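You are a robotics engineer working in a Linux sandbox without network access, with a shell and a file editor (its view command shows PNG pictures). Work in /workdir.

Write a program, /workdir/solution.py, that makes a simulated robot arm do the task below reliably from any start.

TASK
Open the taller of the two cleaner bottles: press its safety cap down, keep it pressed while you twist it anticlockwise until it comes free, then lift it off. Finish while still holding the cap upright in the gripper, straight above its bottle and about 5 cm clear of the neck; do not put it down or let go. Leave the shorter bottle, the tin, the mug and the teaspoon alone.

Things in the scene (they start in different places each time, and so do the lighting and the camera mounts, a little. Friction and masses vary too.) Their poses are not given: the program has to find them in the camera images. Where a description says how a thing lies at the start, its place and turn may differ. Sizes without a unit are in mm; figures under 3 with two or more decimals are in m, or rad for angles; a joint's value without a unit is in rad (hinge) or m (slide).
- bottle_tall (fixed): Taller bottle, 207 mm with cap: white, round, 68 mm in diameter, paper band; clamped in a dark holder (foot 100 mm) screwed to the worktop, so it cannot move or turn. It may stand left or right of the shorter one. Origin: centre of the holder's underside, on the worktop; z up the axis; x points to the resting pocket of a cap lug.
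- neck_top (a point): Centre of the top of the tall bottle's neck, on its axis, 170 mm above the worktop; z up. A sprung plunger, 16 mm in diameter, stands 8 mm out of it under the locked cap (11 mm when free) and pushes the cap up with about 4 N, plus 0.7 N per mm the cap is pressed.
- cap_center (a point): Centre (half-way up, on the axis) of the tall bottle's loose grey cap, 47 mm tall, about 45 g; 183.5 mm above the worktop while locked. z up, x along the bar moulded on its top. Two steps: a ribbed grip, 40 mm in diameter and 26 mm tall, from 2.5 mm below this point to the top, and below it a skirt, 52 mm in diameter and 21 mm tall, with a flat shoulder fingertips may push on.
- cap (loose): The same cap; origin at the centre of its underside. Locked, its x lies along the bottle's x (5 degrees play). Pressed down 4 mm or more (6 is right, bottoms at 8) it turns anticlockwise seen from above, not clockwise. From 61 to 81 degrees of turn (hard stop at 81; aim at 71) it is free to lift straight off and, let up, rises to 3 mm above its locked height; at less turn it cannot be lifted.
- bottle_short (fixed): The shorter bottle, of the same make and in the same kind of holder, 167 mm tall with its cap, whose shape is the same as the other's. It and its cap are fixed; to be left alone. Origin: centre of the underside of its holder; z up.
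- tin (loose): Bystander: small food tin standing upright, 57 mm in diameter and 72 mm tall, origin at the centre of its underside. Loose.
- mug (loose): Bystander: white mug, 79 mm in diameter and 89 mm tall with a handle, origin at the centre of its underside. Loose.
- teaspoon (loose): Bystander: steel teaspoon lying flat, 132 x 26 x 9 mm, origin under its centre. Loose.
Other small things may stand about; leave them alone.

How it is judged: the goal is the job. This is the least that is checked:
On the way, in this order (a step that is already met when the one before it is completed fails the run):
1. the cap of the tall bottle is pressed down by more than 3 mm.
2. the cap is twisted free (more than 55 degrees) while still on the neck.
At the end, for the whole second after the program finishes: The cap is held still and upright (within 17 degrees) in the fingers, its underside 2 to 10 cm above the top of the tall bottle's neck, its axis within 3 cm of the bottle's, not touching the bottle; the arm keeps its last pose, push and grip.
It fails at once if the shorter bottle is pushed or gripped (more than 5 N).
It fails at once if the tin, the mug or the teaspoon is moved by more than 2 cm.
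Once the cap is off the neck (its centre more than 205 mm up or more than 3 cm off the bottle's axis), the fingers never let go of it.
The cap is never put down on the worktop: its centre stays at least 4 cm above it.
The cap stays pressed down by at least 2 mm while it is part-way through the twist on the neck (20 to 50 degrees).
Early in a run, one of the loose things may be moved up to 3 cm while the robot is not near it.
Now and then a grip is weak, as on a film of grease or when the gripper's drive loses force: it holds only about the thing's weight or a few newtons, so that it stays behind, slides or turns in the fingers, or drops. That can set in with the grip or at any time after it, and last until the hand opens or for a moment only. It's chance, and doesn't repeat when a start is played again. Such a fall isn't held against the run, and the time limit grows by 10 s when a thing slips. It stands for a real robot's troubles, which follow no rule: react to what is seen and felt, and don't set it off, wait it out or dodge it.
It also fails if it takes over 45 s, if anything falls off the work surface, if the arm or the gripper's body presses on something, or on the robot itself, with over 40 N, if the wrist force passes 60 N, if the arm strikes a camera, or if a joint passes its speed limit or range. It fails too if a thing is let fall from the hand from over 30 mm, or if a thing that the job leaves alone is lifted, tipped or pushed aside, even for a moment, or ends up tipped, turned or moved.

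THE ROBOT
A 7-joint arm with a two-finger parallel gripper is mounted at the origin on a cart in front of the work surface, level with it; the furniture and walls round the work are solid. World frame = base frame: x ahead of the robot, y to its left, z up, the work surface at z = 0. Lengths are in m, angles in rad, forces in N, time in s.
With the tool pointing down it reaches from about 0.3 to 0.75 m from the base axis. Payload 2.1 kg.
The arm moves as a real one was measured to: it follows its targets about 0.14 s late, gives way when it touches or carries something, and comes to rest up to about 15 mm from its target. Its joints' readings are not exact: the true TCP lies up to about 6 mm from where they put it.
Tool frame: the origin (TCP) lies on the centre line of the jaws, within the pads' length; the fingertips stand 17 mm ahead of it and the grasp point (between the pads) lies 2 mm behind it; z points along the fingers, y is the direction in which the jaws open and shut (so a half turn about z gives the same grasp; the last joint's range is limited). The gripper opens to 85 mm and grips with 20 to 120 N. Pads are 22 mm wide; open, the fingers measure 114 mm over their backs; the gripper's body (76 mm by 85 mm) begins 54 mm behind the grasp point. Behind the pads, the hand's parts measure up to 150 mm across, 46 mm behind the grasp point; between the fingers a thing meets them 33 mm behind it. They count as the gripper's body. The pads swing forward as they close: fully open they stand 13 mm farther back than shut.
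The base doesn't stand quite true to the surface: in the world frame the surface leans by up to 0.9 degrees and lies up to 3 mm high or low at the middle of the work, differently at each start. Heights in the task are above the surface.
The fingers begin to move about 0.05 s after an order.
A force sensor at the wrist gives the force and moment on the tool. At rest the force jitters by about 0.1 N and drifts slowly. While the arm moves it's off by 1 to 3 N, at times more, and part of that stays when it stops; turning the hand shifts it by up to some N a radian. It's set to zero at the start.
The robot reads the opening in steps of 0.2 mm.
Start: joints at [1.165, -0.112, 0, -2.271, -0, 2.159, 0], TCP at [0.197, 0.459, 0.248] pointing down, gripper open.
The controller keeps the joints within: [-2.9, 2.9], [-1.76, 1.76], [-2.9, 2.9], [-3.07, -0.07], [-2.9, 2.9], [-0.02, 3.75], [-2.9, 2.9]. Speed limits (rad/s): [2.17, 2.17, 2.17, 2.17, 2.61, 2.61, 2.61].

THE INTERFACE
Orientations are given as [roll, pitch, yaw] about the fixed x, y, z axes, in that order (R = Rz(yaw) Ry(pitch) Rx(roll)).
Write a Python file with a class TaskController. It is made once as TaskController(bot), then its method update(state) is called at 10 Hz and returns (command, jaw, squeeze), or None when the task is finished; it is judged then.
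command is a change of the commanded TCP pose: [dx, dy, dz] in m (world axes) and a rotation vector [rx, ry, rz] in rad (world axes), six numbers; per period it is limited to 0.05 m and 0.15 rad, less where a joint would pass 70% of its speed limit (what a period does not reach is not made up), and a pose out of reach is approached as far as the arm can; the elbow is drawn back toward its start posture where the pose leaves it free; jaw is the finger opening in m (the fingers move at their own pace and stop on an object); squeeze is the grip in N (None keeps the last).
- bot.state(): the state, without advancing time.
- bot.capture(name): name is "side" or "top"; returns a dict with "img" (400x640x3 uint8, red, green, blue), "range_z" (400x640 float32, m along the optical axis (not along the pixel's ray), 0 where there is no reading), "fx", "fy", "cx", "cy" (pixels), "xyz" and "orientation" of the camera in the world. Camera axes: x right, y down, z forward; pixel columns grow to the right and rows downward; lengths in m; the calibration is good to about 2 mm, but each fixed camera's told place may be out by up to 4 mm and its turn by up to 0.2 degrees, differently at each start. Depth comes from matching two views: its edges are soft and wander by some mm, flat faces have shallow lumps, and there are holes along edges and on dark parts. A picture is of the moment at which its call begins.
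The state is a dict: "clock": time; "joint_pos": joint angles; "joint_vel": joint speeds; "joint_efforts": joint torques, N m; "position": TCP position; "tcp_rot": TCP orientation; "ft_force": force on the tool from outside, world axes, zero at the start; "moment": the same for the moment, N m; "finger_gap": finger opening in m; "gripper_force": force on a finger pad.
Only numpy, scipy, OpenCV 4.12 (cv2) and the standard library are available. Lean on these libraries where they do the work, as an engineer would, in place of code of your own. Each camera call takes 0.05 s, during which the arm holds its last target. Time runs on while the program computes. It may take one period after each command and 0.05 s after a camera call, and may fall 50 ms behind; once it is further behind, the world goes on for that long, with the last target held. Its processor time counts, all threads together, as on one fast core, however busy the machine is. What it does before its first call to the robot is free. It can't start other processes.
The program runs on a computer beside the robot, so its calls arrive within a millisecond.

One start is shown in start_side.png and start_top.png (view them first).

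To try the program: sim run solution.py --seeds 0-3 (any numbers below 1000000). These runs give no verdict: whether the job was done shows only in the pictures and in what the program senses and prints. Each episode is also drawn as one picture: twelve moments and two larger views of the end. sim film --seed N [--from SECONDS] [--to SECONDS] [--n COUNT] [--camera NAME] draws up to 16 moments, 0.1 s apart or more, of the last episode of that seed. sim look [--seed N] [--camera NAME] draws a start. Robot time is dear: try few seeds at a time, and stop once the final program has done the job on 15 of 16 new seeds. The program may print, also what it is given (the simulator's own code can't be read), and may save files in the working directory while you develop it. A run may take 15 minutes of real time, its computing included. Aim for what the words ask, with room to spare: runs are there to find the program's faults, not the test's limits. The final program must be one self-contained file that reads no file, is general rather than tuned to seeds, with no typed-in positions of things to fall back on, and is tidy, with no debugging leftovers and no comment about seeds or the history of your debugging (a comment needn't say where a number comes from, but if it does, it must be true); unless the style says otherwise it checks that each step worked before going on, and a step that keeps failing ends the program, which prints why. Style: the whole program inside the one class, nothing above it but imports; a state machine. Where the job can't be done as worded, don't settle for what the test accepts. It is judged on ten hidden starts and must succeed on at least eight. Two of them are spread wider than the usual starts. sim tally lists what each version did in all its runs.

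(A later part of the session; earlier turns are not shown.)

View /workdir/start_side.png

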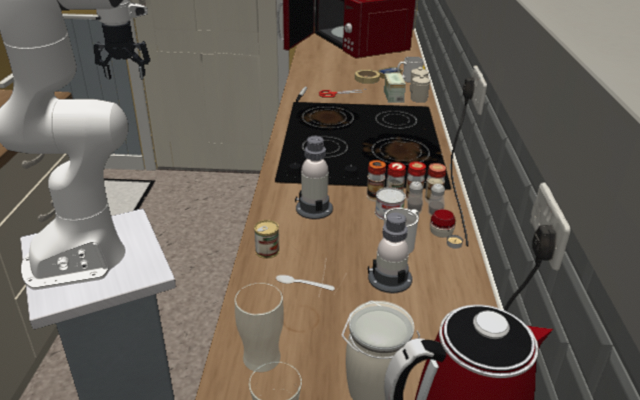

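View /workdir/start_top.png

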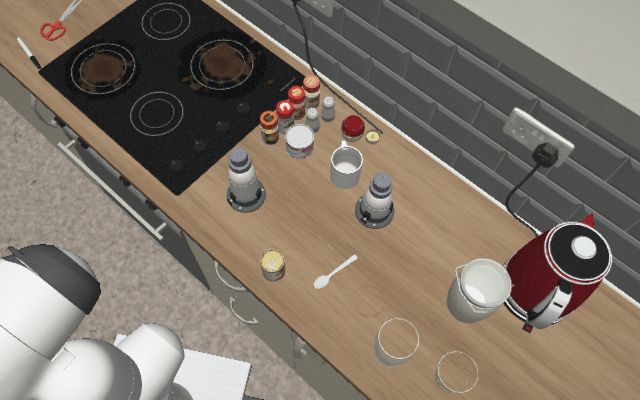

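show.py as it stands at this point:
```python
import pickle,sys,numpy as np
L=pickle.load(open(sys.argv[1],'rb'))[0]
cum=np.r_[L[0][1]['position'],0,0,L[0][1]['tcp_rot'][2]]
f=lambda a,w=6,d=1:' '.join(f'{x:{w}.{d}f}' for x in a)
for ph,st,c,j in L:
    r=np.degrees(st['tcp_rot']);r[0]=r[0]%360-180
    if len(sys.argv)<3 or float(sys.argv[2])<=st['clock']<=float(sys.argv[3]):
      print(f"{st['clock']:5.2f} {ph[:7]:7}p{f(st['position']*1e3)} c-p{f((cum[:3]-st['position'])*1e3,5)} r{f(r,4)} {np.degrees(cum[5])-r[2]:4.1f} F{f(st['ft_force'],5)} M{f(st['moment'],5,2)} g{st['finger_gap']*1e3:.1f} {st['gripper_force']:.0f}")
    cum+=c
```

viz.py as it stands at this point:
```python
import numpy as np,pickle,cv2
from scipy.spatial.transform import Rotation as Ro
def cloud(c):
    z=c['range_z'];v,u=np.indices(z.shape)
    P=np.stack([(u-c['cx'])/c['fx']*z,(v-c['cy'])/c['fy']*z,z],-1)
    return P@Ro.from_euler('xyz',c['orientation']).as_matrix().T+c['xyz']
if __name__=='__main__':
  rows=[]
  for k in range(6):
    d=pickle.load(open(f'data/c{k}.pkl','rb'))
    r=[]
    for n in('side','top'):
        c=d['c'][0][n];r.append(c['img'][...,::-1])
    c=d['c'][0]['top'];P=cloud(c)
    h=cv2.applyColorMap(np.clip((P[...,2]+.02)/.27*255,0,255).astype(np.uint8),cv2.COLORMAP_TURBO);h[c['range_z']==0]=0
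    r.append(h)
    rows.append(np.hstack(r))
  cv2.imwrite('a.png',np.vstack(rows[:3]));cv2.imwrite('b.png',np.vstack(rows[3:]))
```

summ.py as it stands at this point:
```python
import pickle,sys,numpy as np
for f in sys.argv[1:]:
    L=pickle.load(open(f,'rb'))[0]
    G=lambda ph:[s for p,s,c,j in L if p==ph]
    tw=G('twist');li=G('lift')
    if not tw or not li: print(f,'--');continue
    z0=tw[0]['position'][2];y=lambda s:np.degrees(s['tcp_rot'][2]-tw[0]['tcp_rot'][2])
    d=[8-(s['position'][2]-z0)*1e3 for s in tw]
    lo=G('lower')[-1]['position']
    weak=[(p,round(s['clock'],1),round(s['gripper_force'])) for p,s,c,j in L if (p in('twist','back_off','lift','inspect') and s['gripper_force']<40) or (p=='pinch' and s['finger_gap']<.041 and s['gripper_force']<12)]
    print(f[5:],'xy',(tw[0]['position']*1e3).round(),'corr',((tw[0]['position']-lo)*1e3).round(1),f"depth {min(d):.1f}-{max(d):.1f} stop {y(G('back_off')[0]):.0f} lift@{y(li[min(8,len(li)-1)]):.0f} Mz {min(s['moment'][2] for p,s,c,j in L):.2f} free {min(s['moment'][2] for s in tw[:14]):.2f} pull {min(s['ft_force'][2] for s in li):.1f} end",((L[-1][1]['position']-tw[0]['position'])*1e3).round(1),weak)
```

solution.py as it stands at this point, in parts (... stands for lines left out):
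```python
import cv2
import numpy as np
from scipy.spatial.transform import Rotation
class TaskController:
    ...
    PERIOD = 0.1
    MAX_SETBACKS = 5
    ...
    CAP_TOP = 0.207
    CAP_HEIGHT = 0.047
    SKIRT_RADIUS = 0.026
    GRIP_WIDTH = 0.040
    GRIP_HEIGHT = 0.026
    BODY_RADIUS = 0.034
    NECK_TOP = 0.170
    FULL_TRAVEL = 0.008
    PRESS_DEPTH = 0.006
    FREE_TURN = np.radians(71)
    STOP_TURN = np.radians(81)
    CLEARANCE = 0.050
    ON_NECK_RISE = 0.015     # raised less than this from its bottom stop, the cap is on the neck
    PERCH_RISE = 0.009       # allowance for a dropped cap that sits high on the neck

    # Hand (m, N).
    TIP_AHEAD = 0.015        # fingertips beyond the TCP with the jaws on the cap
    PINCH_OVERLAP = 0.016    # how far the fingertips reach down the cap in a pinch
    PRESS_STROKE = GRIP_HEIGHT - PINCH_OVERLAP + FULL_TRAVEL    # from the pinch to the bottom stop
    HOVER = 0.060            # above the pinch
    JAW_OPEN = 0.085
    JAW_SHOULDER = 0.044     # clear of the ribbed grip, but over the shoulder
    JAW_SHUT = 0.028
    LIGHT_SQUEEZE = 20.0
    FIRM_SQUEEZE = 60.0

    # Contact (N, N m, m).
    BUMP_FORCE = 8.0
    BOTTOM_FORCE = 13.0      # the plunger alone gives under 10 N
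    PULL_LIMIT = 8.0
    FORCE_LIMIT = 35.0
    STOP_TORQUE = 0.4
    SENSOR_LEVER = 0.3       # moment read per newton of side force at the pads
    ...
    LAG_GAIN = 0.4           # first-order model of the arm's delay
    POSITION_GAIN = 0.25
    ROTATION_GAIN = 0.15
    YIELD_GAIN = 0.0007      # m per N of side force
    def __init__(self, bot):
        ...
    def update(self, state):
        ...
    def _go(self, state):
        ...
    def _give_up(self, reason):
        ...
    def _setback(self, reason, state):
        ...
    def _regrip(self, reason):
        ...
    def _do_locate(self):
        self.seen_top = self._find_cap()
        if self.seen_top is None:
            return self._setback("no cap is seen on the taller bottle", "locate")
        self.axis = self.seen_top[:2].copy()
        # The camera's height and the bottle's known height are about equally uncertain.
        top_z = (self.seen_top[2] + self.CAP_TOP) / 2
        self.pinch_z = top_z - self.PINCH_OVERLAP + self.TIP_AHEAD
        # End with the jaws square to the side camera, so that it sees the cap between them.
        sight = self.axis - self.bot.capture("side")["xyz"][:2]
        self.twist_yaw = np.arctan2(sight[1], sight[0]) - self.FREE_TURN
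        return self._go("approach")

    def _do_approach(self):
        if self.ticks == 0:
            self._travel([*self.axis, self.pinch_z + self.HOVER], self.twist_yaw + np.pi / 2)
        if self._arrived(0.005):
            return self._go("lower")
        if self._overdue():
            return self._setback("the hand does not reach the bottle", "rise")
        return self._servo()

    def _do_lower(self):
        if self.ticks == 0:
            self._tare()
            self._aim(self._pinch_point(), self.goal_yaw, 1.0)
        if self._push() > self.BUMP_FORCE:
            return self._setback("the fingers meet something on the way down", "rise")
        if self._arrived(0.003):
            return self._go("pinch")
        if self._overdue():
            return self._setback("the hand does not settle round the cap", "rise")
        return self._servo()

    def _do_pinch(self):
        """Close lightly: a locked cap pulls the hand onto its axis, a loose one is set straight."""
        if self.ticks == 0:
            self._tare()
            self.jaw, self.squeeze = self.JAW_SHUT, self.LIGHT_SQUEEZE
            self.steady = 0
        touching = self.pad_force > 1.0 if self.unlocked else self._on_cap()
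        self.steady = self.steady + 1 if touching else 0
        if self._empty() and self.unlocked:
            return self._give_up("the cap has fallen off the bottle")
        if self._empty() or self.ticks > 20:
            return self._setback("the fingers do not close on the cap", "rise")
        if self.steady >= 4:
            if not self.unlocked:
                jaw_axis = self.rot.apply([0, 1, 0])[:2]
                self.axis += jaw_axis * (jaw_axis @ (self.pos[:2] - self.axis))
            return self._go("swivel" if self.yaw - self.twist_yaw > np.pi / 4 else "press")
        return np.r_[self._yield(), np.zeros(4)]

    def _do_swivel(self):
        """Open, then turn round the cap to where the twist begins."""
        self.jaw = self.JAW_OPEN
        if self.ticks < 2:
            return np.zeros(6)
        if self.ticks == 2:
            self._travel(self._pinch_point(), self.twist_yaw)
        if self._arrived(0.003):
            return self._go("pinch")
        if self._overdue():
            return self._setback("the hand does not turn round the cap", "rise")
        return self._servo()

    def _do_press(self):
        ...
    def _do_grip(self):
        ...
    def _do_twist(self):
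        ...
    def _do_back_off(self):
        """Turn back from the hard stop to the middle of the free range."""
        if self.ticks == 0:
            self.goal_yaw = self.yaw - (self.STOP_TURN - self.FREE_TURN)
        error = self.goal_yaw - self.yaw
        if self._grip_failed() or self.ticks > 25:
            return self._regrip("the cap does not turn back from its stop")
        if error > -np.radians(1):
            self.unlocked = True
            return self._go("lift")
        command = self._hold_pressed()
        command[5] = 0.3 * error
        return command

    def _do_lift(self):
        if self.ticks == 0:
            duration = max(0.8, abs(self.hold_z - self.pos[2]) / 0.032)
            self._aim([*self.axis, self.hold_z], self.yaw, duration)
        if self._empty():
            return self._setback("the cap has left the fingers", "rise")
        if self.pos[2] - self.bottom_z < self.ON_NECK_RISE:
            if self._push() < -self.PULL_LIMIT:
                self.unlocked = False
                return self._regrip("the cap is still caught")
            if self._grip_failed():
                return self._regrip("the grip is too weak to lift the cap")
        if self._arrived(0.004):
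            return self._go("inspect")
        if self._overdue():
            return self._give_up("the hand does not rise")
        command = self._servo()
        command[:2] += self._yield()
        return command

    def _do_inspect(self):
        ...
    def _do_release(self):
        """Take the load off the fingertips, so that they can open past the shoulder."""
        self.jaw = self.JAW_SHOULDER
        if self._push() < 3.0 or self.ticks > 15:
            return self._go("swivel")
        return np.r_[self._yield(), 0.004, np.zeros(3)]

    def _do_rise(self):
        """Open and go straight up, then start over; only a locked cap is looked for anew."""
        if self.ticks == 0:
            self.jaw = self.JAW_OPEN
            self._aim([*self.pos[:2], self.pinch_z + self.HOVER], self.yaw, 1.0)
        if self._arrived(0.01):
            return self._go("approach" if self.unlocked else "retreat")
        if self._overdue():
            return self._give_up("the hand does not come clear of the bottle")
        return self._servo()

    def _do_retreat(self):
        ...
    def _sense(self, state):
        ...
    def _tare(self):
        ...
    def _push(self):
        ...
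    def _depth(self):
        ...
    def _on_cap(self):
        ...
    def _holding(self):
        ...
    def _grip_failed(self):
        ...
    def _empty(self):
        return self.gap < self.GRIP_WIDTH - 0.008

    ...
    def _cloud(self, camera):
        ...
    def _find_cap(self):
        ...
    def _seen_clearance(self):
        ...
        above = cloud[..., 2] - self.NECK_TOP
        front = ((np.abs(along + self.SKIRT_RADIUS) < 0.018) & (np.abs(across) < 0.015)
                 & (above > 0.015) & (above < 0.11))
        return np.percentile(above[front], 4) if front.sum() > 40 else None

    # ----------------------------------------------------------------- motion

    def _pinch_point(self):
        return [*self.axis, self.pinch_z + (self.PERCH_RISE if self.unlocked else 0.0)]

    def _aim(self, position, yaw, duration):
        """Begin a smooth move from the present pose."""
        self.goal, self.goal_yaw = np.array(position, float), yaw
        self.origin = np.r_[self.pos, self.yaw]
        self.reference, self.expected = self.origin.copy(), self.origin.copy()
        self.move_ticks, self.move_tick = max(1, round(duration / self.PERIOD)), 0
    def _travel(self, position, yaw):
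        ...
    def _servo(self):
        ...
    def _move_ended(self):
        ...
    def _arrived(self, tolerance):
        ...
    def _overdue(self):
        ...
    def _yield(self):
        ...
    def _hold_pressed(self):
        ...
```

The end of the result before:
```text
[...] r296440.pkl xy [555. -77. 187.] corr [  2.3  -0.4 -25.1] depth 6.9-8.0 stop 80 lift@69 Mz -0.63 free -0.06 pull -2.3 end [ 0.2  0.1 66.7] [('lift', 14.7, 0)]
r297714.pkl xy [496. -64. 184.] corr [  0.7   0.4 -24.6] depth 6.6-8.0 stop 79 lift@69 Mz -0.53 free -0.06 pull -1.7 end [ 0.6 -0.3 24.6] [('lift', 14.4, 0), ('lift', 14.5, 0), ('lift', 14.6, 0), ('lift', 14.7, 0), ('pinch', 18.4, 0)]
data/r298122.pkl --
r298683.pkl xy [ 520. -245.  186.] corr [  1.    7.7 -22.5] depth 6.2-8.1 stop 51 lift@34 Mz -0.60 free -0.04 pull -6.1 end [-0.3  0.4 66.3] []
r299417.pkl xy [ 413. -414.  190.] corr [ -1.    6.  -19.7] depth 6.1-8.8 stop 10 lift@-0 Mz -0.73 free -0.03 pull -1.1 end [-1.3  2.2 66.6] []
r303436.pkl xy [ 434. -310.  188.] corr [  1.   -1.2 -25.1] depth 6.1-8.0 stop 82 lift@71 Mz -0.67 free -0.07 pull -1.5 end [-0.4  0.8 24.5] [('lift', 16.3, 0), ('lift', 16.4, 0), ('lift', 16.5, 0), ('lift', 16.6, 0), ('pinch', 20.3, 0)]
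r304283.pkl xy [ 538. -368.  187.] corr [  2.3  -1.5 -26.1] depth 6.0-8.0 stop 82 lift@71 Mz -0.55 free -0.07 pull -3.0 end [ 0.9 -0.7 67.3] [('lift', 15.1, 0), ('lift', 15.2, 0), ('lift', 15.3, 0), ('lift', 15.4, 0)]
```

```bash
cd /workdir; python3 show.py data/r298122.pkl 4.7 6.2; python3 show.py data/r303436.pkl 3.3 6.4;python3 show.py data/r296232.pkl 13.2 14.4; sim film --seed 25 --from 13.6 --to 18.2 --n 16 --camera top;  sim film --seed 26 --from 14.2 --to 18.5 --n 16 --camera top; sim film --seed 27 --from 16.1 --to 20.4 --n 16 --camera top
```

```text
 4.70 lower  p 516.4 -100.6  201.6 c-p  3.2   1.6   6.8 r 0.4  0.0 82.7  0.2 F -0.2   0.4   0.0 M 0.01 -0.04 -0.02 g85.1 0
 4.80 lower  p 516.6 -100.6  201.8 c-p  3.0   1.7   7.7 r 0.4  0.0 82.7  0.2 F -0.3   0.6  -0.0 M 0.02 -0.04 -0.01 g85.1 0
 4.90 pinch  p 517.1 -100.6  202.2 c-p  2.5   1.8   8.2 r 0.3  0.0 82.7  0.2 F -0.3   0.2   0.2 M 0.01 -0.04 -0.01 g85.1 0
 5.00 pinch  p 517.7 -100.6  202.7 c-p  1.9   1.8   7.7 r 0.2 -0.0 82.7  0.2 F -0.0   0.6   0.3 M 0.02 -0.05 -0.01 g79.5 0
 5.10 pinch  p 518.0 -100.5  203.0 c-p  1.6   1.7   7.5 r 0.2 -0.0 82.7  0.2 F -0.2   0.5   0.4 M 0.01 -0.04 -0.01 g65.8 0
 5.20 pinch  p 518.1 -100.8  203.2 c-p  1.6   2.0   7.2 r 0.2 -0.0 82.7  0.2 F -5.0   0.0   5.4 M-0.16  1.49  0.08 g51.0 3
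 5.30 pinch  p 515.8 -101.6  204.5 c-p  0.8   2.4   6.0 r 0.5 -0.1 82.6  0.2 F -7.5   0.7   6.1 M 0.22  1.92  0.09 g35.7 15
 5.40 pinch  p 515.2 -101.0  205.5 c-p -1.5   2.3   5.0 r 0.5 -0.2 82.7  0.2 F -2.8   0.7   1.8 M 0.19  0.65  0.01 g34.9 18
 5.50 pinch  p 515.2 -100.5  205.7 c-p -3.1   2.2   4.8 r 0.5 -0.2 82.8  0.1 F -2.3   0.4   1.3 M 0.08  0.47 -0.01 g34.9 18
 5.60 pinch  p 515.0 -100.5  205.8 c-p -4.1   2.4   4.7 r 0.5 -0.2 82.7  0.1 F -1.2   0.6   0.9 M 0.09  0.15 -0.03 g34.9 18
 5.70 pinch  p 515.0 -100.3  205.9 c-p -4.5   2.4   4.6 r 0.5 -0.2 82.8  0.1 F -1.0   0.9   0.8 M 0.08  0.06 -0.02 g34.9 18
 5.80 pinch  p 514.9 -100.2  206.0 c-p -4.7   2.4   4.5 r 0.4 -0.3 82.8  0.1 F -0.9   0.4   0.6 M 0.04  0.02 -0.04 g34.9 18
 5.90 pinch  p 514.9 -100.2  206.0 c-p -4.8   2.5   4.5 r 0.4 -0.3 82.8  0.1 F -0.6   0.7   0.8 M 0.04  0.00 -0.03 g34.9 18
 6.00 pinch  p 514.9 -100.2  206.0 c-p -4.9   2.5   4.4 r 0.4 -0.3 82.8  0.1 F -0.6   0.5   0.8 M 0.03 -0.02 -0.03 g34.9 18
 6.10 pinch  p 514.9 -100.1  206.0 c-p -4.9   2.5   4.4 r 0.4 -0.3 82.8  0.1 F -0.9   0.5   0.9 M 0.02 -0.01 -0.03 g34.9 18
 6.20 pinch  p 514.9 -100.0  206.1 c-p -4.9   2.4   4.4 r 0.4 -0.3 82.8  0.1 F -0.7   0.4   1.1 M 0.03  0.00 -0.02 g34.9 18
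 3.30 approacp 434.7 -313.1  261.9 c-p  0.0   1.1   5.3 r 1.1  2.2 82.5  0.3 F -0.1   0.6  -0.2 M 0.11 -0.09 -0.00 g85.1 0
 3.40 lower  p 434.6 -313.2  262.3 c-p -0.9   1.7   6.0 r 1.0  2.1 82.5  0.3 F  0.0   0.5  -0.5 M 0.11 -0.07  0.00 g85.1 0
 3.50 lower  p 434.4 -313.5  262.6 c-p -0.8   2.0   4.1 r 0.8  1.9 82.5  0.3 F  0.2   0.1   0.1 M 0.09 -0.08  0.01 g85.1 0
 3.60 lower  p 434.2 -313.7  262.8 c-p -0.8   2.1  -0.7 r 0.6  1.6 82.5  0.4 F  0.0   0.2  -0.5 M 0.08 -0.06 -0.00 g85.1 0
 3.70 lower  p 433.8 -313.3  262.4 c-p -0.7   1.8  -7.4 r 0.5  1.1 82.5  0.3 F -0.1  -0.2   0.4 M 0.03 -0.09 -0.00 g85.1 0
 3.80 lower  p 432.2 -311.8  259.6 c-p  0.6   0.2 -13.9 r 0.5  0.5 82.6  0.3 F -0.3  -0.6   1.2 M 0.06 -0.03 -0.00 g85.1 0
 3.90 lower  p 431.2 -310.8  253.4 c-p  1.5  -1.3 -18.4 r 0.4  0.1 82.6  0.3 F -1.2   0.8   0.9 M 0.04 -0.04  0.00 g85.1 0
 4.00 lower  p 430.7 -310.6  244.0 c-p  2.2  -2.3 -19.7 r 0.3 -0.1 82.7  0.2 F  0.2   0.2   0.4 M 0.04 -0.04 -0.00 g85.1 0
 4.10 lower  p 430.6 -310.9  232.9 c-p  2.5  -2.9 -18.1 r 0.3 -0.1 82.7  0.2 F -0.6   0.8  -0.1 M 0.04 -0.04  0.00 g85.1 0
 4.20 lower  p 430.6 -311.7  221.7 c-p  2.7  -2.9 -14.2 r 0.3 -0.1 82.7  0.2 F  0.3   0.1  -0.6 M 0.03 -0.04 -0.00 g85.1 0
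 4.30 lower  p 430.7 -312.7  212.2 c-p  2.7  -2.6  -8.8 r 0.5  0.0 82.7  0.2 F -0.8  -0.2  -0.1 M 0.02 -0.06 -0.00 g85.1 0
 4.40 lower  p 431.0 -313.7  205.6 c-p  2.7  -1.8  -2.8 r 0.6  0.1 82.7  0.2 F  0.4   0.6  -0.2 M 0.02 -0.06 -0.00 g85.1 0
 4.50 lower  p 431.3 -314.6  202.5 c-p  2.6  -1.0   1.9 r 0.7  0.2 82.7  0.2 F -0.1   0.3  -0.3 M 0.02 -0.08 -0.00 g85.1 0
 4.60 lower  p 431.5 -314.9  202.1 c-p  2.6  -0.6   4.1 r 0.7  0.2 82.7  0.2 F  0.2   0.4  -0.1 M 0.03 -0.07 -0.00 g85.1 0
 4.70 lower  p 431.5 -315.1  201.9 c-p  2.5  -0.1   5.8 r 0.6  0.1 82.7  0.2 F -0.1   0.1   0.1 M 0.03 -0.06  0.01 g85.1 0
 4.80 lower  p 431.6 -315.3  201.7 c-p  2.5   0.2   7.3 r 0.6  0.1 82.7  0.3 F -0.1   0.2   0.1 M 0.03 -0.06 -0.00 g85.1 0
 4.90 lower  p 431.8 -315.2  201.6 c-p  2.3   0.5   8.7 r 0.5  0.1 82.7  0.3 F -0.0   0.3   0.6 M 0.03 -0.06 -0.00 g85.1 0
 5.00 lower  p 432.1 -315.2  201.6 c-p  1.9   0.8   9.9 r 0.5  0.0 82.7  0.2 F -0.0   0.3   0.1 M 0.03 -0.05 -0.00 g85.1 0
 5.10 lower  p 432.6 -315.1  202.1 c-p  1.2   1.0  10.5 r 0.4 -0.0 82.7  0.2 F  0.0   0.0   0.3 M 0.03 -0.06 -0.01 g85.1 0
 5.20 lower  p 433.0 -315.0  203.0 c-p  0.5   1.1  10.6 r 0.3 -0.1 82.7  0.2 F -0.1   0.1   0.1 M 0.03 -0.05 -0.00 g85.1 0
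 5.30 lower  p 433.4 -315.0  204.2 c-p -0.2   1.3  10.2 r 0.1 -0.1 82.7  0.2 F  0.0   0.5   0.1 M 0.03 -0.05 -0.00 g85.1 0
 5.40 lower  p 433.7 -315.0  205.4 c-p -1.1   1.6   9.5 r-0.0 -0.1 82.7  0.2 F -0.1   0.2   0.1 M 0.03 -0.04  0.00 g85.1 0
 5.50 lower  p 434.0 -315.1  206.3 c-p -1.9   1.9   8.6 r-0.2 -0.1 82.7  0.2 F -0.1  -0.3  -0.5 M 0.03 -0.03 -0.00 g85.1 0
 5.60 lower  p 434.1 -315.1  206.9 c-p -2.6   2.2   7.9 r-0.3 -0.2 82.7  0.2 F  0.1   0.2   0.3 M 0.03 -0.04 -0.00 g85.1 0
 5.70 lower  p 434.2 -315.1  207.2 c-p -3.4   2.4   7.4 r-0.3 -0.2 82.7  0.2 F  0.0   0.3   0.1 M 0.03 -0.03 -0.00 g85.1 0
 5.80 lower  p 434.2 -315.1  207.1 c-p -4.0   2.7   7.2 r-0.3 -0.2 82.7  0.2 F -0.3   0.3   0.0 M 0.02 -0.02  0.00 g85.1 0
 5.90 lower  p 434.2 -315.0  207.0 c-p -4.7   2.9   7.0 r-0.3 -0.2 82.7  0.3 F -0.1   0.3  -0.1 M 0.04 -0.02  0.00 g85.1 0
 6.00 lower  p 434.2 -315.0  206.9 c-p -5.4   3.1   6.7 r-0.3 -0.3 82.7  0.3 F -0.0   0.5  -0.0 M 0.03 -0.04 -0.01 g85.1 0
 6.10 lower  p 434.2 -315.0  206.8 c-p -6.1   3.3   6.6 r-0.3 -0.3 82.7  0.3 F  0.1   0.4  -0.2 M 0.03 -0.03 -0.00 g85.1 0
 6.20 pinch  p 434.2 -314.9  206.8 c-p -6.8   3.4   6.4 r-0.3 -0.3 82.7  0.3 F  0.1   0.1  -0.1 M 0.02 -0.03 -0.00 g85.1 0
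 6.30 pinch  p 434.1 -314.8  206.6 c-p -6.7   3.3   6.6 r-0.3 -0.4 82.7  0.3 F -0.1   0.2   0.0 M 0.02 -0.02 -0.00 g79.5 0
 6.40 pinch  p 434.0 -314.7  206.4 c-p -6.6   3.2   6.8 r-0.3 -0.4 82.7  0.3 F -0.2   0.4  -0.1 M 0.03 -0.02  0.00 g65.8 0
13.20 lift   p 424.1  -69.8  199.6 c-p -0.2  -1.3   7.8 r 0.4 -0.0 70.7 -0.6 F  0.1   0.7  -0.2 M 0.00 -0.02  0.00 g38.3 63
13.30 lift   p 424.0  -70.0  201.6 c-p  0.1  -1.2  12.6 r 0.7  0.1 70.6 -0.4 F  0.6   0.1  -0.7 M-0.05 -0.19 -0.01 g38.3 63
13.40 lift   p 424.4  -70.0  204.7 c-p  0.3  -1.2  16.9 r 1.0  0.2 70.7 -0.4 F -0.3  -0.5  -0.3 M 0.01 -0.03 -0.00 g38.3 63
13.50 lift   p 425.8  -70.1  209.2 c-p -1.0  -1.1  20.2 r 1.3  0.2 70.7 -0.3 F -0.2   0.2  -0.4 M 0.01 -0.06 -0.00 g38.3 63
13.60 lift   p 427.6  -70.2  215.0 c-p -3.0  -0.9  22.1 r 1.3  0.3 70.7 -0.2 F -0.5   0.0  -0.9 M 0.01 -0.09  0.00 g38.3 63
13.70 lift   p 428.8  -70.3  222.1 c-p -4.8  -0.7  22.2 r 1.3  0.3 70.8 -0.2 F -0.1  -0.1  -0.5 M 0.00 -0.09 -0.00 g38.3 63
13.80 lift   p 429.2  -70.2  229.7 c-p -6.1  -0.6  20.9 r 1.1  0.3 70.8 -0.1 F -0.0  -0.4  -0.0 M 0.00 -0.07  0.00 g42.6 0
13.90 lift   p 428.9  -70.1  237.5 c-p -6.9  -0.5  18.3 r 0.8  0.2 70.8 -0.0 F -0.3  -0.2  -0.4 M 0.01 -0.07 -0.00 g43.0 0
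14.00 lift   p 427.9  -69.9  244.3 c-p -6.9  -0.6  15.2 r 0.6  0.2 70.8  0.1 F -0.4  -0.6  -0.4 M 0.01 -0.04 -0.00 g43.0 0
14.10 lift   p 426.7  -69.6  249.4 c-p -6.5  -0.8  12.6 r 0.4  0.1 70.8  0.1 F -0.4  -0.2   0.3 M 0.02 -0.03  0.01 g37.1 0
14.20 rise   p 425.6  -69.4  252.9 c-p -6.0  -0.9  10.4 r 0.2  0.1 70.8  0.2 F  0.1   0.4   0.1 M 0.02 -0.02  0.00 g28.1 0
14.30 rise   p 425.0  -69.3  255.0 c-p -5.4  -1.0   8.7 r 0.1  0.1 70.8  0.2 F  0.1   0.4   0.5 M 0.01 -0.00  0.01 g33.8 0
14.40 rise   p 424.8  -69.3  255.8 c-p -5.1  -1.0   8.4 r 0.1  0.1 70.8  0.2 F -0.0  -0.1   0.4 M 0.02 -0.02 -0.00 g48.8 0
picture: /workdir/pics/part_0_25.png
picture: /workdir/pics/part_1_26.png
picture: /workdir/pics/part_2_27.png
```

View /workdir/pics/part_0_25.png

View /workdir/pics/part_1_26.png

View /workdir/pics/part_2_27.png

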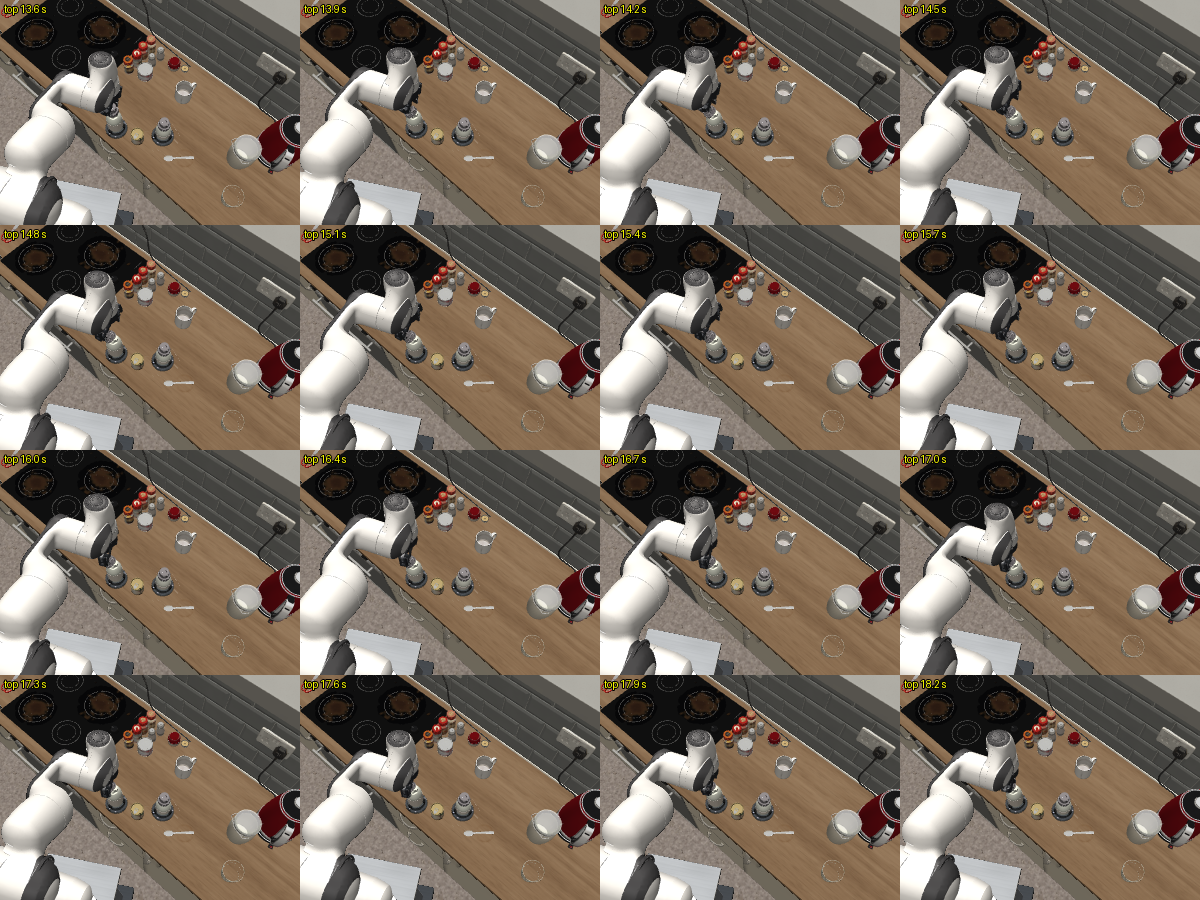

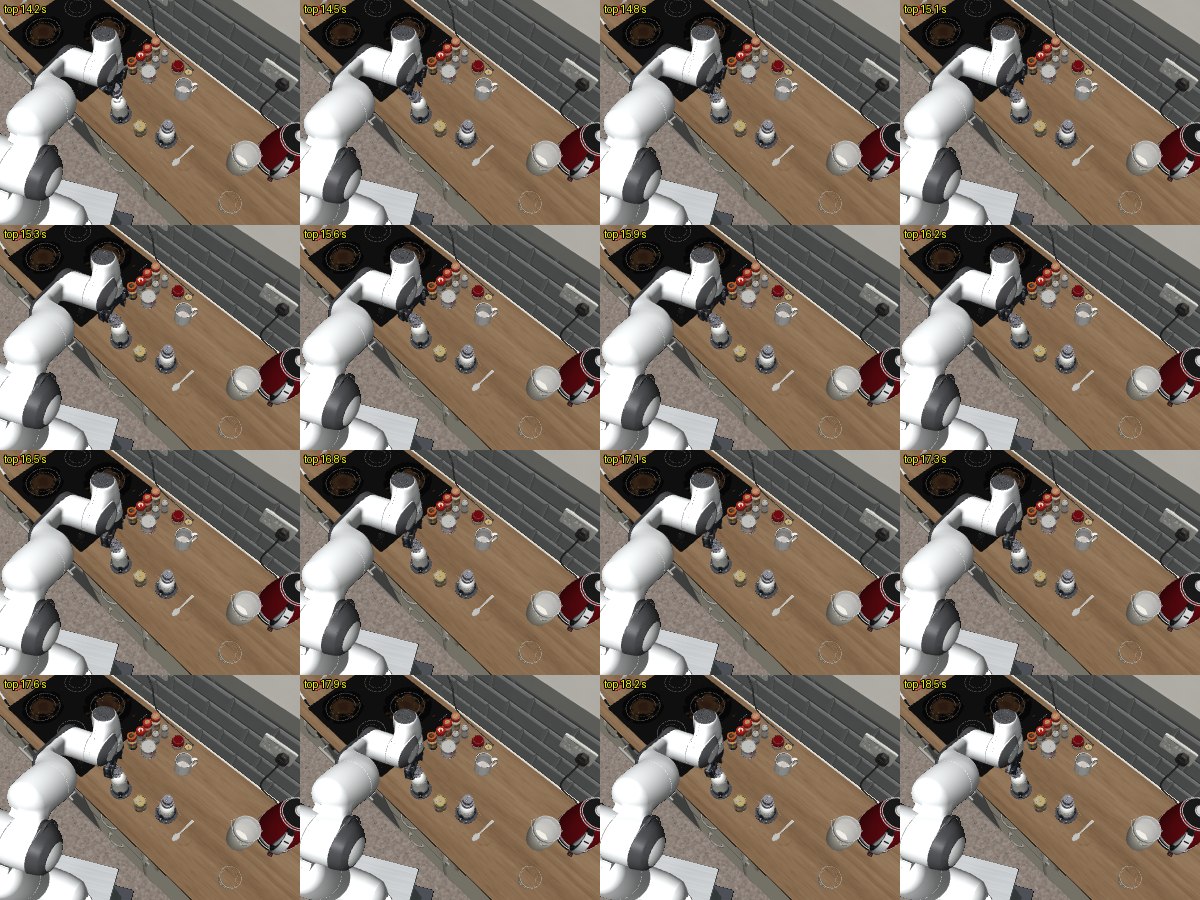

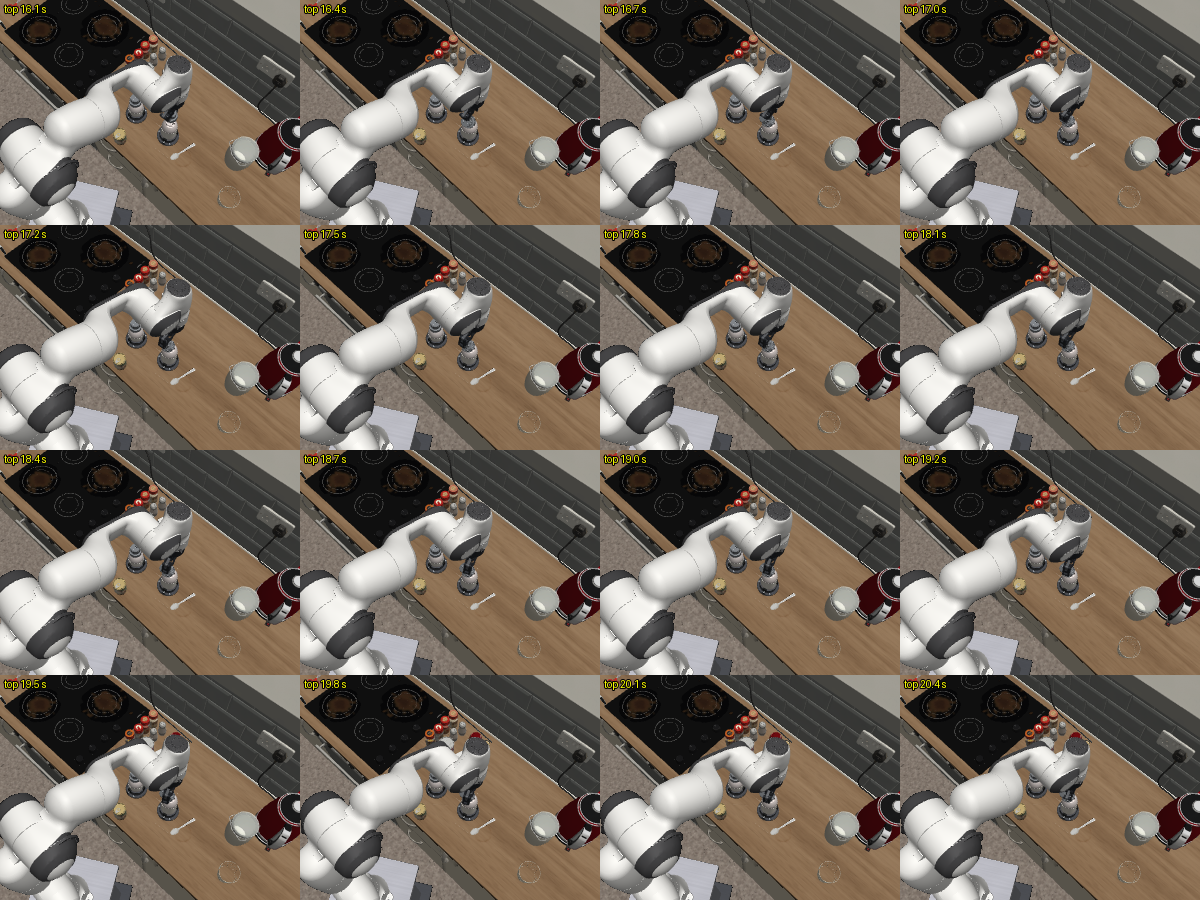

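```bash
cd /workdir; cat > endv.py <<'E'
from viz import *
import sys
o=[]
for f in sys.argv[1:]:
    L,C=pickle.load(open(f,'rb'))
    if not C: continue
    ph,st,cs=C[-1];r=[]
    for n,c in cs.items():
        q=Ro.from_euler('xyz',c['orientation']).inv().apply([*st['position'][:2],.2]-c['xyz']);u=int(q[0]/q[2]*c['fx']+c['cx']);vv=int(q[1]/q[2]*c['fy']+c['cy'])
        r.append(cv2.resize(c['img'][vv-50:vv+50,u-45:u+45,::-1],None,fx=5,fy=5,interpolation=cv2.INTER_CUBIC))
    o.append(np.vstack(r))
cv2.imwrite('a.png',np.hstack(o))
E
python3 endv.py data/r296232.pkl data/r297714.pkl data/r303436.pkl data/r304283.pkl; python3 show.py data/r296232.pkl 17.2 18.3;python3 show.py data/r297714.pkl 17.9 18.6
```

View /workdir/a.png

```text
17.20 lower  p 419.8  -68.8  217.6 c-p  4.8   1.2  -4.8 r 0.1  0.2 88.1  0.4 F -0.2   0.6   0.0 M 0.03 -0.04 -0.01 g85.1 0
17.30 lower  p 421.1  -69.0  213.6 c-p  4.6   1.3  -0.1 r 0.2  0.2 88.1  0.4 F  0.5   0.1  -0.5 M 0.02 -0.07  0.01 g85.1 0
17.40 lower  p 421.5  -69.1  211.9 c-p  4.8   1.4   2.6 r 0.3  0.2 88.1  0.3 F -0.2   0.1  -0.1 M 0.02 -0.07  0.00 g85.1 0
17.50 lower  p 421.6  -69.1  211.9 c-p  5.2   1.4   3.8 r 0.2  0.2 88.1  0.3 F -0.1   0.2   0.4 M 0.02 -0.06  0.00 g85.1 0
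17.60 lower  p 421.8  -69.2  212.1 c-p  5.5   1.5   4.6 r 0.2  0.2 88.1  0.2 F -0.3  -0.0   0.3 M 0.03 -0.05  0.00 g85.1 0
17.70 pinch  p 422.3  -69.3  212.5 c-p  5.4   1.6   5.0 r 0.2  0.2 88.1  0.2 F -0.1  -0.1   0.1 M 0.03 -0.04  0.00 g85.1 0
17.80 pinch  p 422.9  -69.4  213.2 c-p  4.8   1.7   4.3 r 0.1  0.2 88.1  0.2 F  0.0  -0.0   0.3 M 0.02 -0.05  0.01 g79.5 0
17.90 pinch  p 423.3  -69.4  213.6 c-p  4.4   1.7   3.9 r 0.0  0.2 88.1  0.2 F -0.2   0.2   0.4 M 0.03 -0.05  0.00 g65.8 0
18.00 pinch  p 423.4  -69.4  213.7 c-p  4.3   1.7   3.8 r 0.0  0.2 88.1  0.2 F -0.4   0.2   0.4 M 0.02 -0.05  0.00 g51.0 0
18.10 pinch  p 423.5  -69.3  213.7 c-p  4.3   1.6   3.8 r 0.0  0.2 88.1  0.2 F -0.3  -0.1   0.4 M 0.02 -0.04 -0.00 g35.7 0
18.20 done   p 423.5  -69.3  213.7 c-p  4.3   1.6   3.8 r 0.0  0.2 88.0  0.2 F -0.1   0.1   0.2 M 0.03 -0.04 -0.00 g28.1 0
17.90 lower  p 495.3  -64.3  208.7 c-p  2.5   3.0   2.0 r 0.5  0.1 85.3  0.3 F -0.1  -0.1  -0.7 M 0.02 -0.06  0.01 g85.1 0
18.00 pinch  p 495.7  -64.3  208.4 c-p  2.3   3.2   3.9 r 0.5  0.1 85.3  0.3 F  0.1  -0.1  -0.1 M 0.02 -0.06 -0.01 g85.1 0
18.10 pinch  p 495.9  -64.4  208.5 c-p  2.1   3.2   3.8 r 0.4  0.1 85.3  0.3 F  0.0   0.1   0.0 M 0.02 -0.05  0.01 g79.5 0
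18.20 pinch  p 495.9  -64.4  208.5 c-p  2.0   3.2   3.8 r 0.4  0.1 85.3  0.3 F -0.1   0.2  -0.1 M 0.02 -0.05 -0.01 g65.8 0
18.30 pinch  p 496.0  -64.3  208.5 c-p  2.0   3.1   3.8 r 0.4  0.1 85.3  0.3 F -0.1   0.0  -0.0 M 0.03 -0.05 -0.00 g51.0 0
18.40 pinch  p 496.1  -64.2  208.5 c-p  1.8   3.1   3.7 r 0.4  0.1 85.3  0.3 F  0.3   0.3   0.5 M 0.02 -0.15 -0.01 g35.7 0
18.50 done   p 496.6  -64.2  208.7 c-p  1.5   3.0   3.5 r 0.3  0.1 85.3  0.3 F  0.1  -0.1   0.5 M 0.02 -0.11 -0.00 g28.1 0
```

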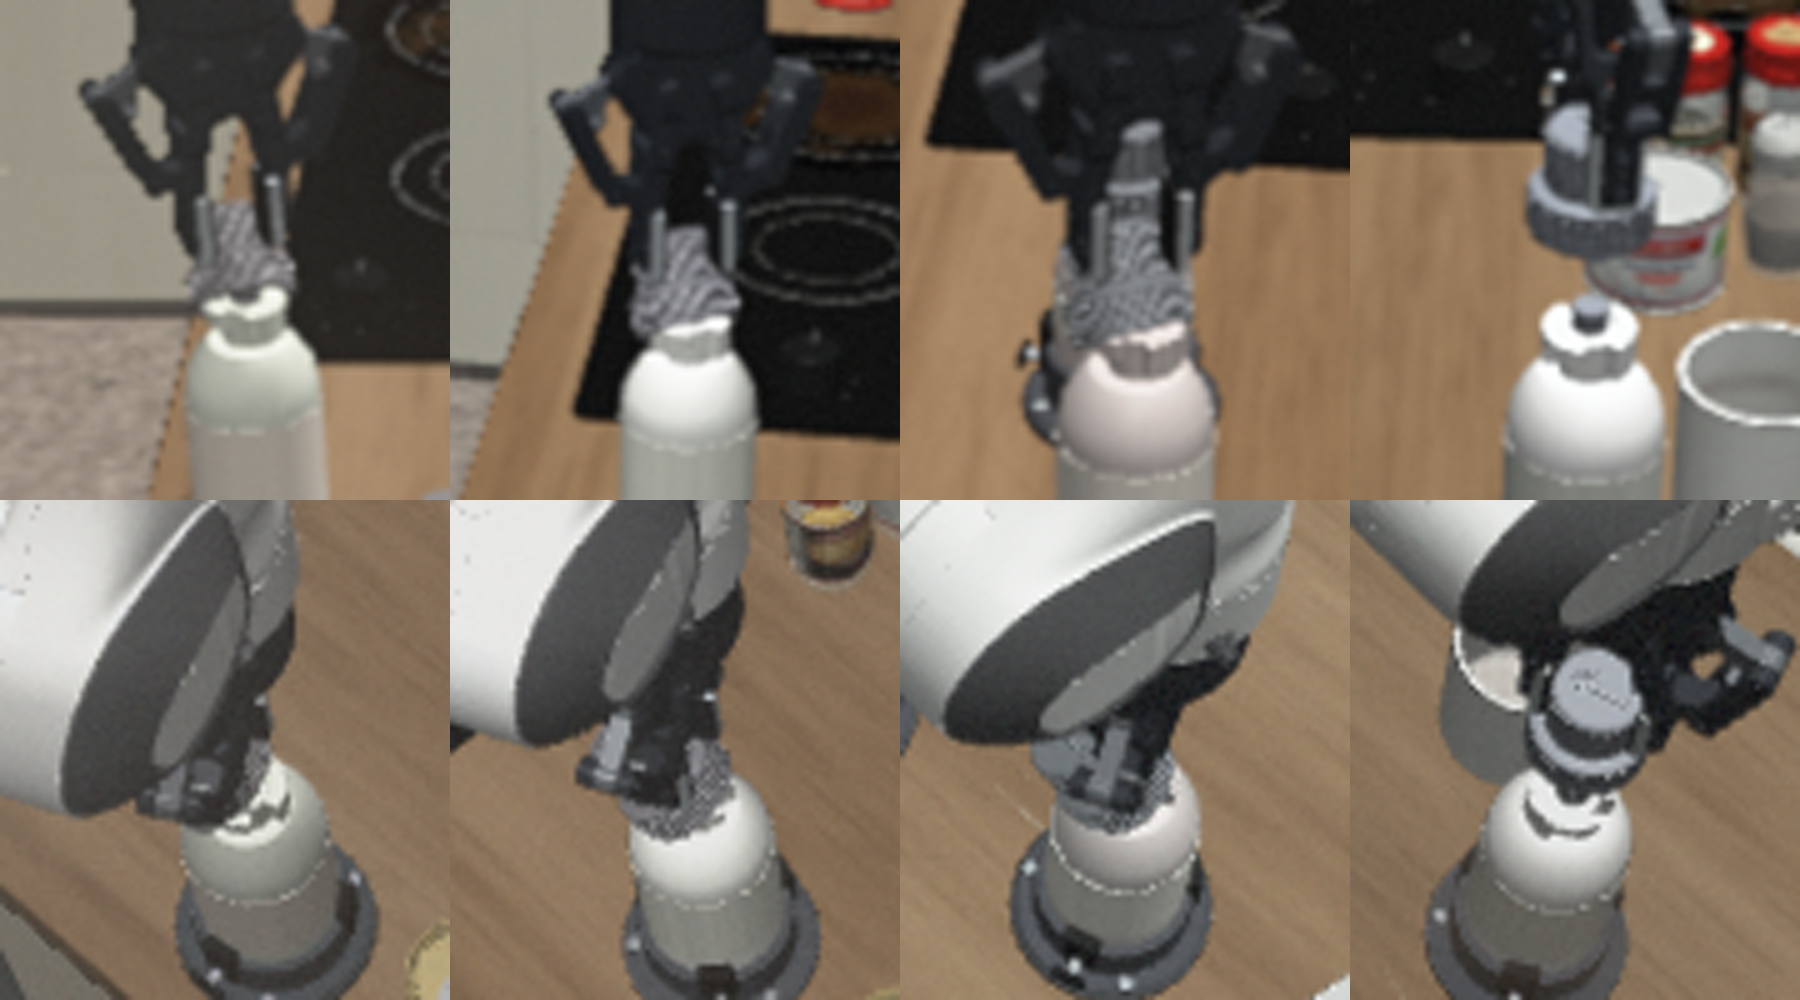

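```bash
cd /workdir; python3 - <<'E'
s=open('solution.py').read()
def rep(a,b):
    global s
    assert s.count(a)==1,a
    s=s.replace(a,b)
rep('''    PERCH_RISE = 0.009       # allowance for a dropped cap that sits high on the neck
''','')
rep("JAW_SHUT = 0.028","JAW_SHUT = 0.026")
rep("return self.gap < self.GRIP_WIDTH - 0.008","return self.gap < self.JAW_SHUT + 0.003")
rep('''- self.FREE_TURN
        return self._go("approach")''','''- self.FREE_TURN
        self.pinch_yaws = [self.twist_yaw + np.pi / 2, self.twist_yaw]
        return self._go("approach")''')
rep("self.pinch_z + self.HOVER], self.twist_yaw + np.pi / 2)","self.pinch_z + self.HOVER], self.pinch_yaws[0])")
rep('''            self._aim(self._pinch_point(), self.goal_yaw, 1.0)''','''            self._aim([*self.axis, self.pinch_z], self.pinch_yaws[0], 1.0)''')
rep('''        if self._arrived(0.003):
            return self._go("pinch")
        if self._overdue():
            return self._setback("the hand does not settle''','''        if self._arrived(0.004):
            return self._go("pinch")
        if self._overdue():
            return self._setback("the hand does not settle''')
a=s.index('        touching = self.pad_force');b=s.index('    def _do_swivel')
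s=s[:a]+'''        if self.unlocked:
            self.jaw = max(self.JAW_SHUT, self.JAW_OPEN - 0.005 * self.ticks)
        closed = self.pad_force > 1.0 and (self.unlocked or self.gap < self.GRIP_WIDTH + 0.003)
        self.steady = self.steady + 1 if closed else 0
        if self.unlocked and (self._empty() or self.steady >= 4):
            if self._on_cap():
                return self._go("press")
            self.pinch_yaws.reverse()
            return self._setback("the loose cap is not straight between the fingers", "swivel")
        if self._empty() or self.ticks > 25:
            return self._setback("the fingers do not close on the cap", "rise")
        if self.steady >= 4:
            jaw_axis = self.rot.apply([0, 1, 0])[:2]
            self.axis += jaw_axis * (jaw_axis @ (self.pos[:2] - self.axis))
            self.pinch_yaws.pop(0)
            return self._go("swivel" if self.pinch_yaws else "press")
        return np.r_[self._yield(), np.zeros(4)]

'''+s[b:]
rep("Open, then turn round the cap to where the twist begins.","Open, then turn round the cap for the next pinch.")
rep("self._travel(self._pinch_point(), self.twist_yaw)","self._travel([*self.axis, self.pinch_z], self.pinch_yaws[0])")
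rep('''        if self._arrived(0.003):
''','''        if self._arrived(0.004):
''')
rep('''self.ticks > 15:
            return self._go("swivel")''','''self.ticks > 15:
            self.pinch_yaws = [self.yaw if self.unlocked else self.twist_yaw]
            return self._go("swivel")''')
rep('''        if self._arrived(0.01):
''','''        if self._arrived(0.01):
            # A cap that slid out from between the pads leans along them: pinch across that first.
            self.pinch_yaws = [self.yaw - np.pi / 2, self.yaw]
''')
rep('''    def _pinch_point(self):
        return [*self.axis, self.pinch_z + (self.PERCH_RISE if self.unlocked else 0.0)]

''','')
open('solution.py','w').write(s)
E
cat >> inj.txt <<'E'
    def _do_pinch(s):
        if s.unlocked and s.ticks==0: s.caps.append((s.state,s.log[-1][1],{n:s.bot.capture(n) for n in('side','top')}))
        return super()._do_pinch()
E
rm -f data/r*; t(){ (cat solution.py wrap.txt; echo "MODE='$1';H=$3"; cat inj.txt) > dev.py; echo "== $1"; sim run dev.py --seeds $2 | grep -v 'drawn\|printed'; };  t offset 23 0; t drop 25 .03; t drop 26-27 .06; python3 summ.py data/r*
```

```text
== offset
seed 23: ran (17.85 s)
  peaks (forces smoothed over 0.04 s; joint_speed as a share of its limit): {'wrist_N': 23.44, 'joint_speed': 0.53}
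    [0.0 approach] [3.3 lower] [4.5 pinch] [5.2 swivel] [7.3 pinch] [8.0 press] [9.6 grip] [9.9 twist] 10.1 s, twist: the cap slips in the fingers; going to press
    [10.1 press] [10.9 grip] [11.2 twist] [13.5 back_off] [14.2 lift] [16.4 inspect] 16.4 s: the cap is held about 53 mm above the neck with 67 N
    [16.4 done]
    /workdir/data/r298122.pkl
1 run
== drop
seed 25: ran (32.75 s)
  peaks (forces smoothed over 0.04 s; joint_speed as a share of its limit): {'wrist_N': 22.05, 'joint_speed': 0.51}
    [0.0 approach] [3.1 lower] [4.3 pinch] [5.0 swivel] [7.1 pinch] [7.8 press] [9.1 grip] [9.4 twist] 9.6 s, twist: the cap slips in the fingers; going to press
    [9.6 press] [10.4 grip] [10.7 twist] [13.0 back_off] [13.8 lift] 15.6 s, lift: the cap has left the fingers; going to rise
    [15.6 rise] [16.8 approach] [18.7 lower] [20.0 pinch] [21.5 press] [23.0 grip] [23.3 lift] 23.5 s, lift: the grip is too weak to lift the cap; going to release
    [23.5 release] [24.4 swivel] [25.5 pinch] [27.0 press] [28.7 grip] [29.0 lift] [31.3 inspect] 31.3 s: the cap is held about 51 mm above the neck with 63 N
    [31.3 done]
    /workdir/data/r296232.pkl
1 run
== drop
seed 26: ran (33.6 s)
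  peaks (forces smoothed over 0.04 s; joint_speed as a share of its limit): {'wrist_N': 18.76, 'joint_speed': 0.56}
    [0.0 approach] [3.2 lower] [4.4 pinch] [5.1 swivel] [7.2 pinch] [7.9 press] [9.5 grip] [9.8 twist] [11.8 back_off] [12.5 lift] 14.7 s, lift: the cap has left the fingers; going to rise
    [14.7 rise] [15.9 approach] [17.8 lower] [19.0 pinch] 19.7 s, pinch: the loose cap is not straight between the fingers; going to swivel
    [19.7 swivel] [21.8 pinch] 23.2 s, pinch: the loose cap is not straight between the fingers; going to swivel
    [23.2 swivel] [25.2 pinch] 26.0 s, pinch: the loose cap is not straight between the fingers; going to swivel
    [26.0 swivel] [28.0 pinch] 29.4 s, pinch: the loose cap is not straight between the fingers; going to swivel
    [29.4 swivel] [31.4 pinch] 32.2 s, pinch: giving up, the loose cap is not straight between the fingers
    [32.2 done]
    /workdir/data/r297714.pkl
seed 27: ran (34.9 s)
  peaks (forces smoothed over 0.04 s; joint_speed as a share of its limit): {'wrist_N': 20.14, 'joint_speed': 0.56}
    [0.0 approach] [3.4 lower] [4.6 pinch] [5.3 swivel] [7.4 pinch] [8.1 press] [9.7 grip] [10.0 twist] 10.3 s, twist: the cap slips in the fingers; going to press
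    [10.3 press] [11.1 grip] [11.4 twist] 11.9 s, twist: the cap slips in the fingers; going to release
    [11.9 release] [12.4 swivel] [13.5 pinch] [14.2 press] [15.7 grip] [16.0 twist] [18.0 back_off] [18.7 lift] 20.9 s, lift: the cap has left the fingers; going to rise
    [20.9 rise] [22.1 approach] [24.0 lower] [25.2 pinch] 26.6 s, pinch: the loose cap is not straight between the fingers; going to swivel
    [26.6 swivel] [28.7 pinch] 30.1 s, pinch: the loose cap is not straight between the fingers; going to swivel
    [30.1 swivel] [32.1 pinch] 33.5 s, pinch: giving up, the loose cap is not straight between the fingers
    [33.5 done]
    /workdir/data/r303436.pkl
2 run
r296232.pkl xy [424. -69. 188.] corr [  1.8  -1.1 -14.7] depth 6.9-8.3 stop 86 lift@76 Mz -0.79 free -0.05 pull -2.0 end [ 0.4 -0.4 66.9] [('twist', 9.5, 9), ('lift', 15.2, 0), ('lift', 15.3, 0), ('lift', 15.4, 0), ('lift', 15.5, 0), ('pinch', 21.1, 0), ('lift', 23.4, 10), ('pinch', 26.6, 0)]
r297714.pkl xy [496. -64. 184.] corr [  1.8  -0.5 -15.8] depth 6.8-8.0 stop 79 lift@69 Mz -0.52 free -0.06 pull -1.8 end [ 3.5  5.1 21.2] [('lift', 14.3, 0), ('lift', 14.4, 0), ('lift', 14.5, 0), ('lift', 14.6, 0), ('pinch', 22.9, 1), ('pinch', 23.0, 1), ('pinch', 23.1, 1), ('pinch', 29.1, 0), ('pinch', 29.2, 1), ('pinch', 29.3, 5)]
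r298122.pkl xy [511. -84. 189.] corr [ -4.4  15.9 -13.1] depth 7.1-8.2 stop 86 lift@76 Mz -0.68 free -0.05 pull -1.0 end [ 1.5 -1.  66.4] [('twist', 10.0, 20)]
r303436.pkl xy [ 433. -310.  188.] corr [  2.8  -1.4 -15.6] depth 4.8-8.2 stop 68 lift@57 Mz -0.55 free -0.06 pull -1.5 end [-0.4 -0.4 18.8] [('twist', 10.1, 30), ('twist', 10.2, 28), ('twist', 11.8, 7), ('lift', 20.5, 0), ('lift', 20.6, 0), ('lift', 20.7, 0), ('lift', 20.8, 0), ('pinch', 26.3, 0), ('pinch', 26.4, 0), ('pinch', 26.5, 0), ('pinch', 29.8, 0), ('pinch', 29.9, 0), ('pinch', 30.0, 0), ('pinch', 33.2, 0), ('pinch', 33.3, 0), ('pinch', 33.4, 0)]
```

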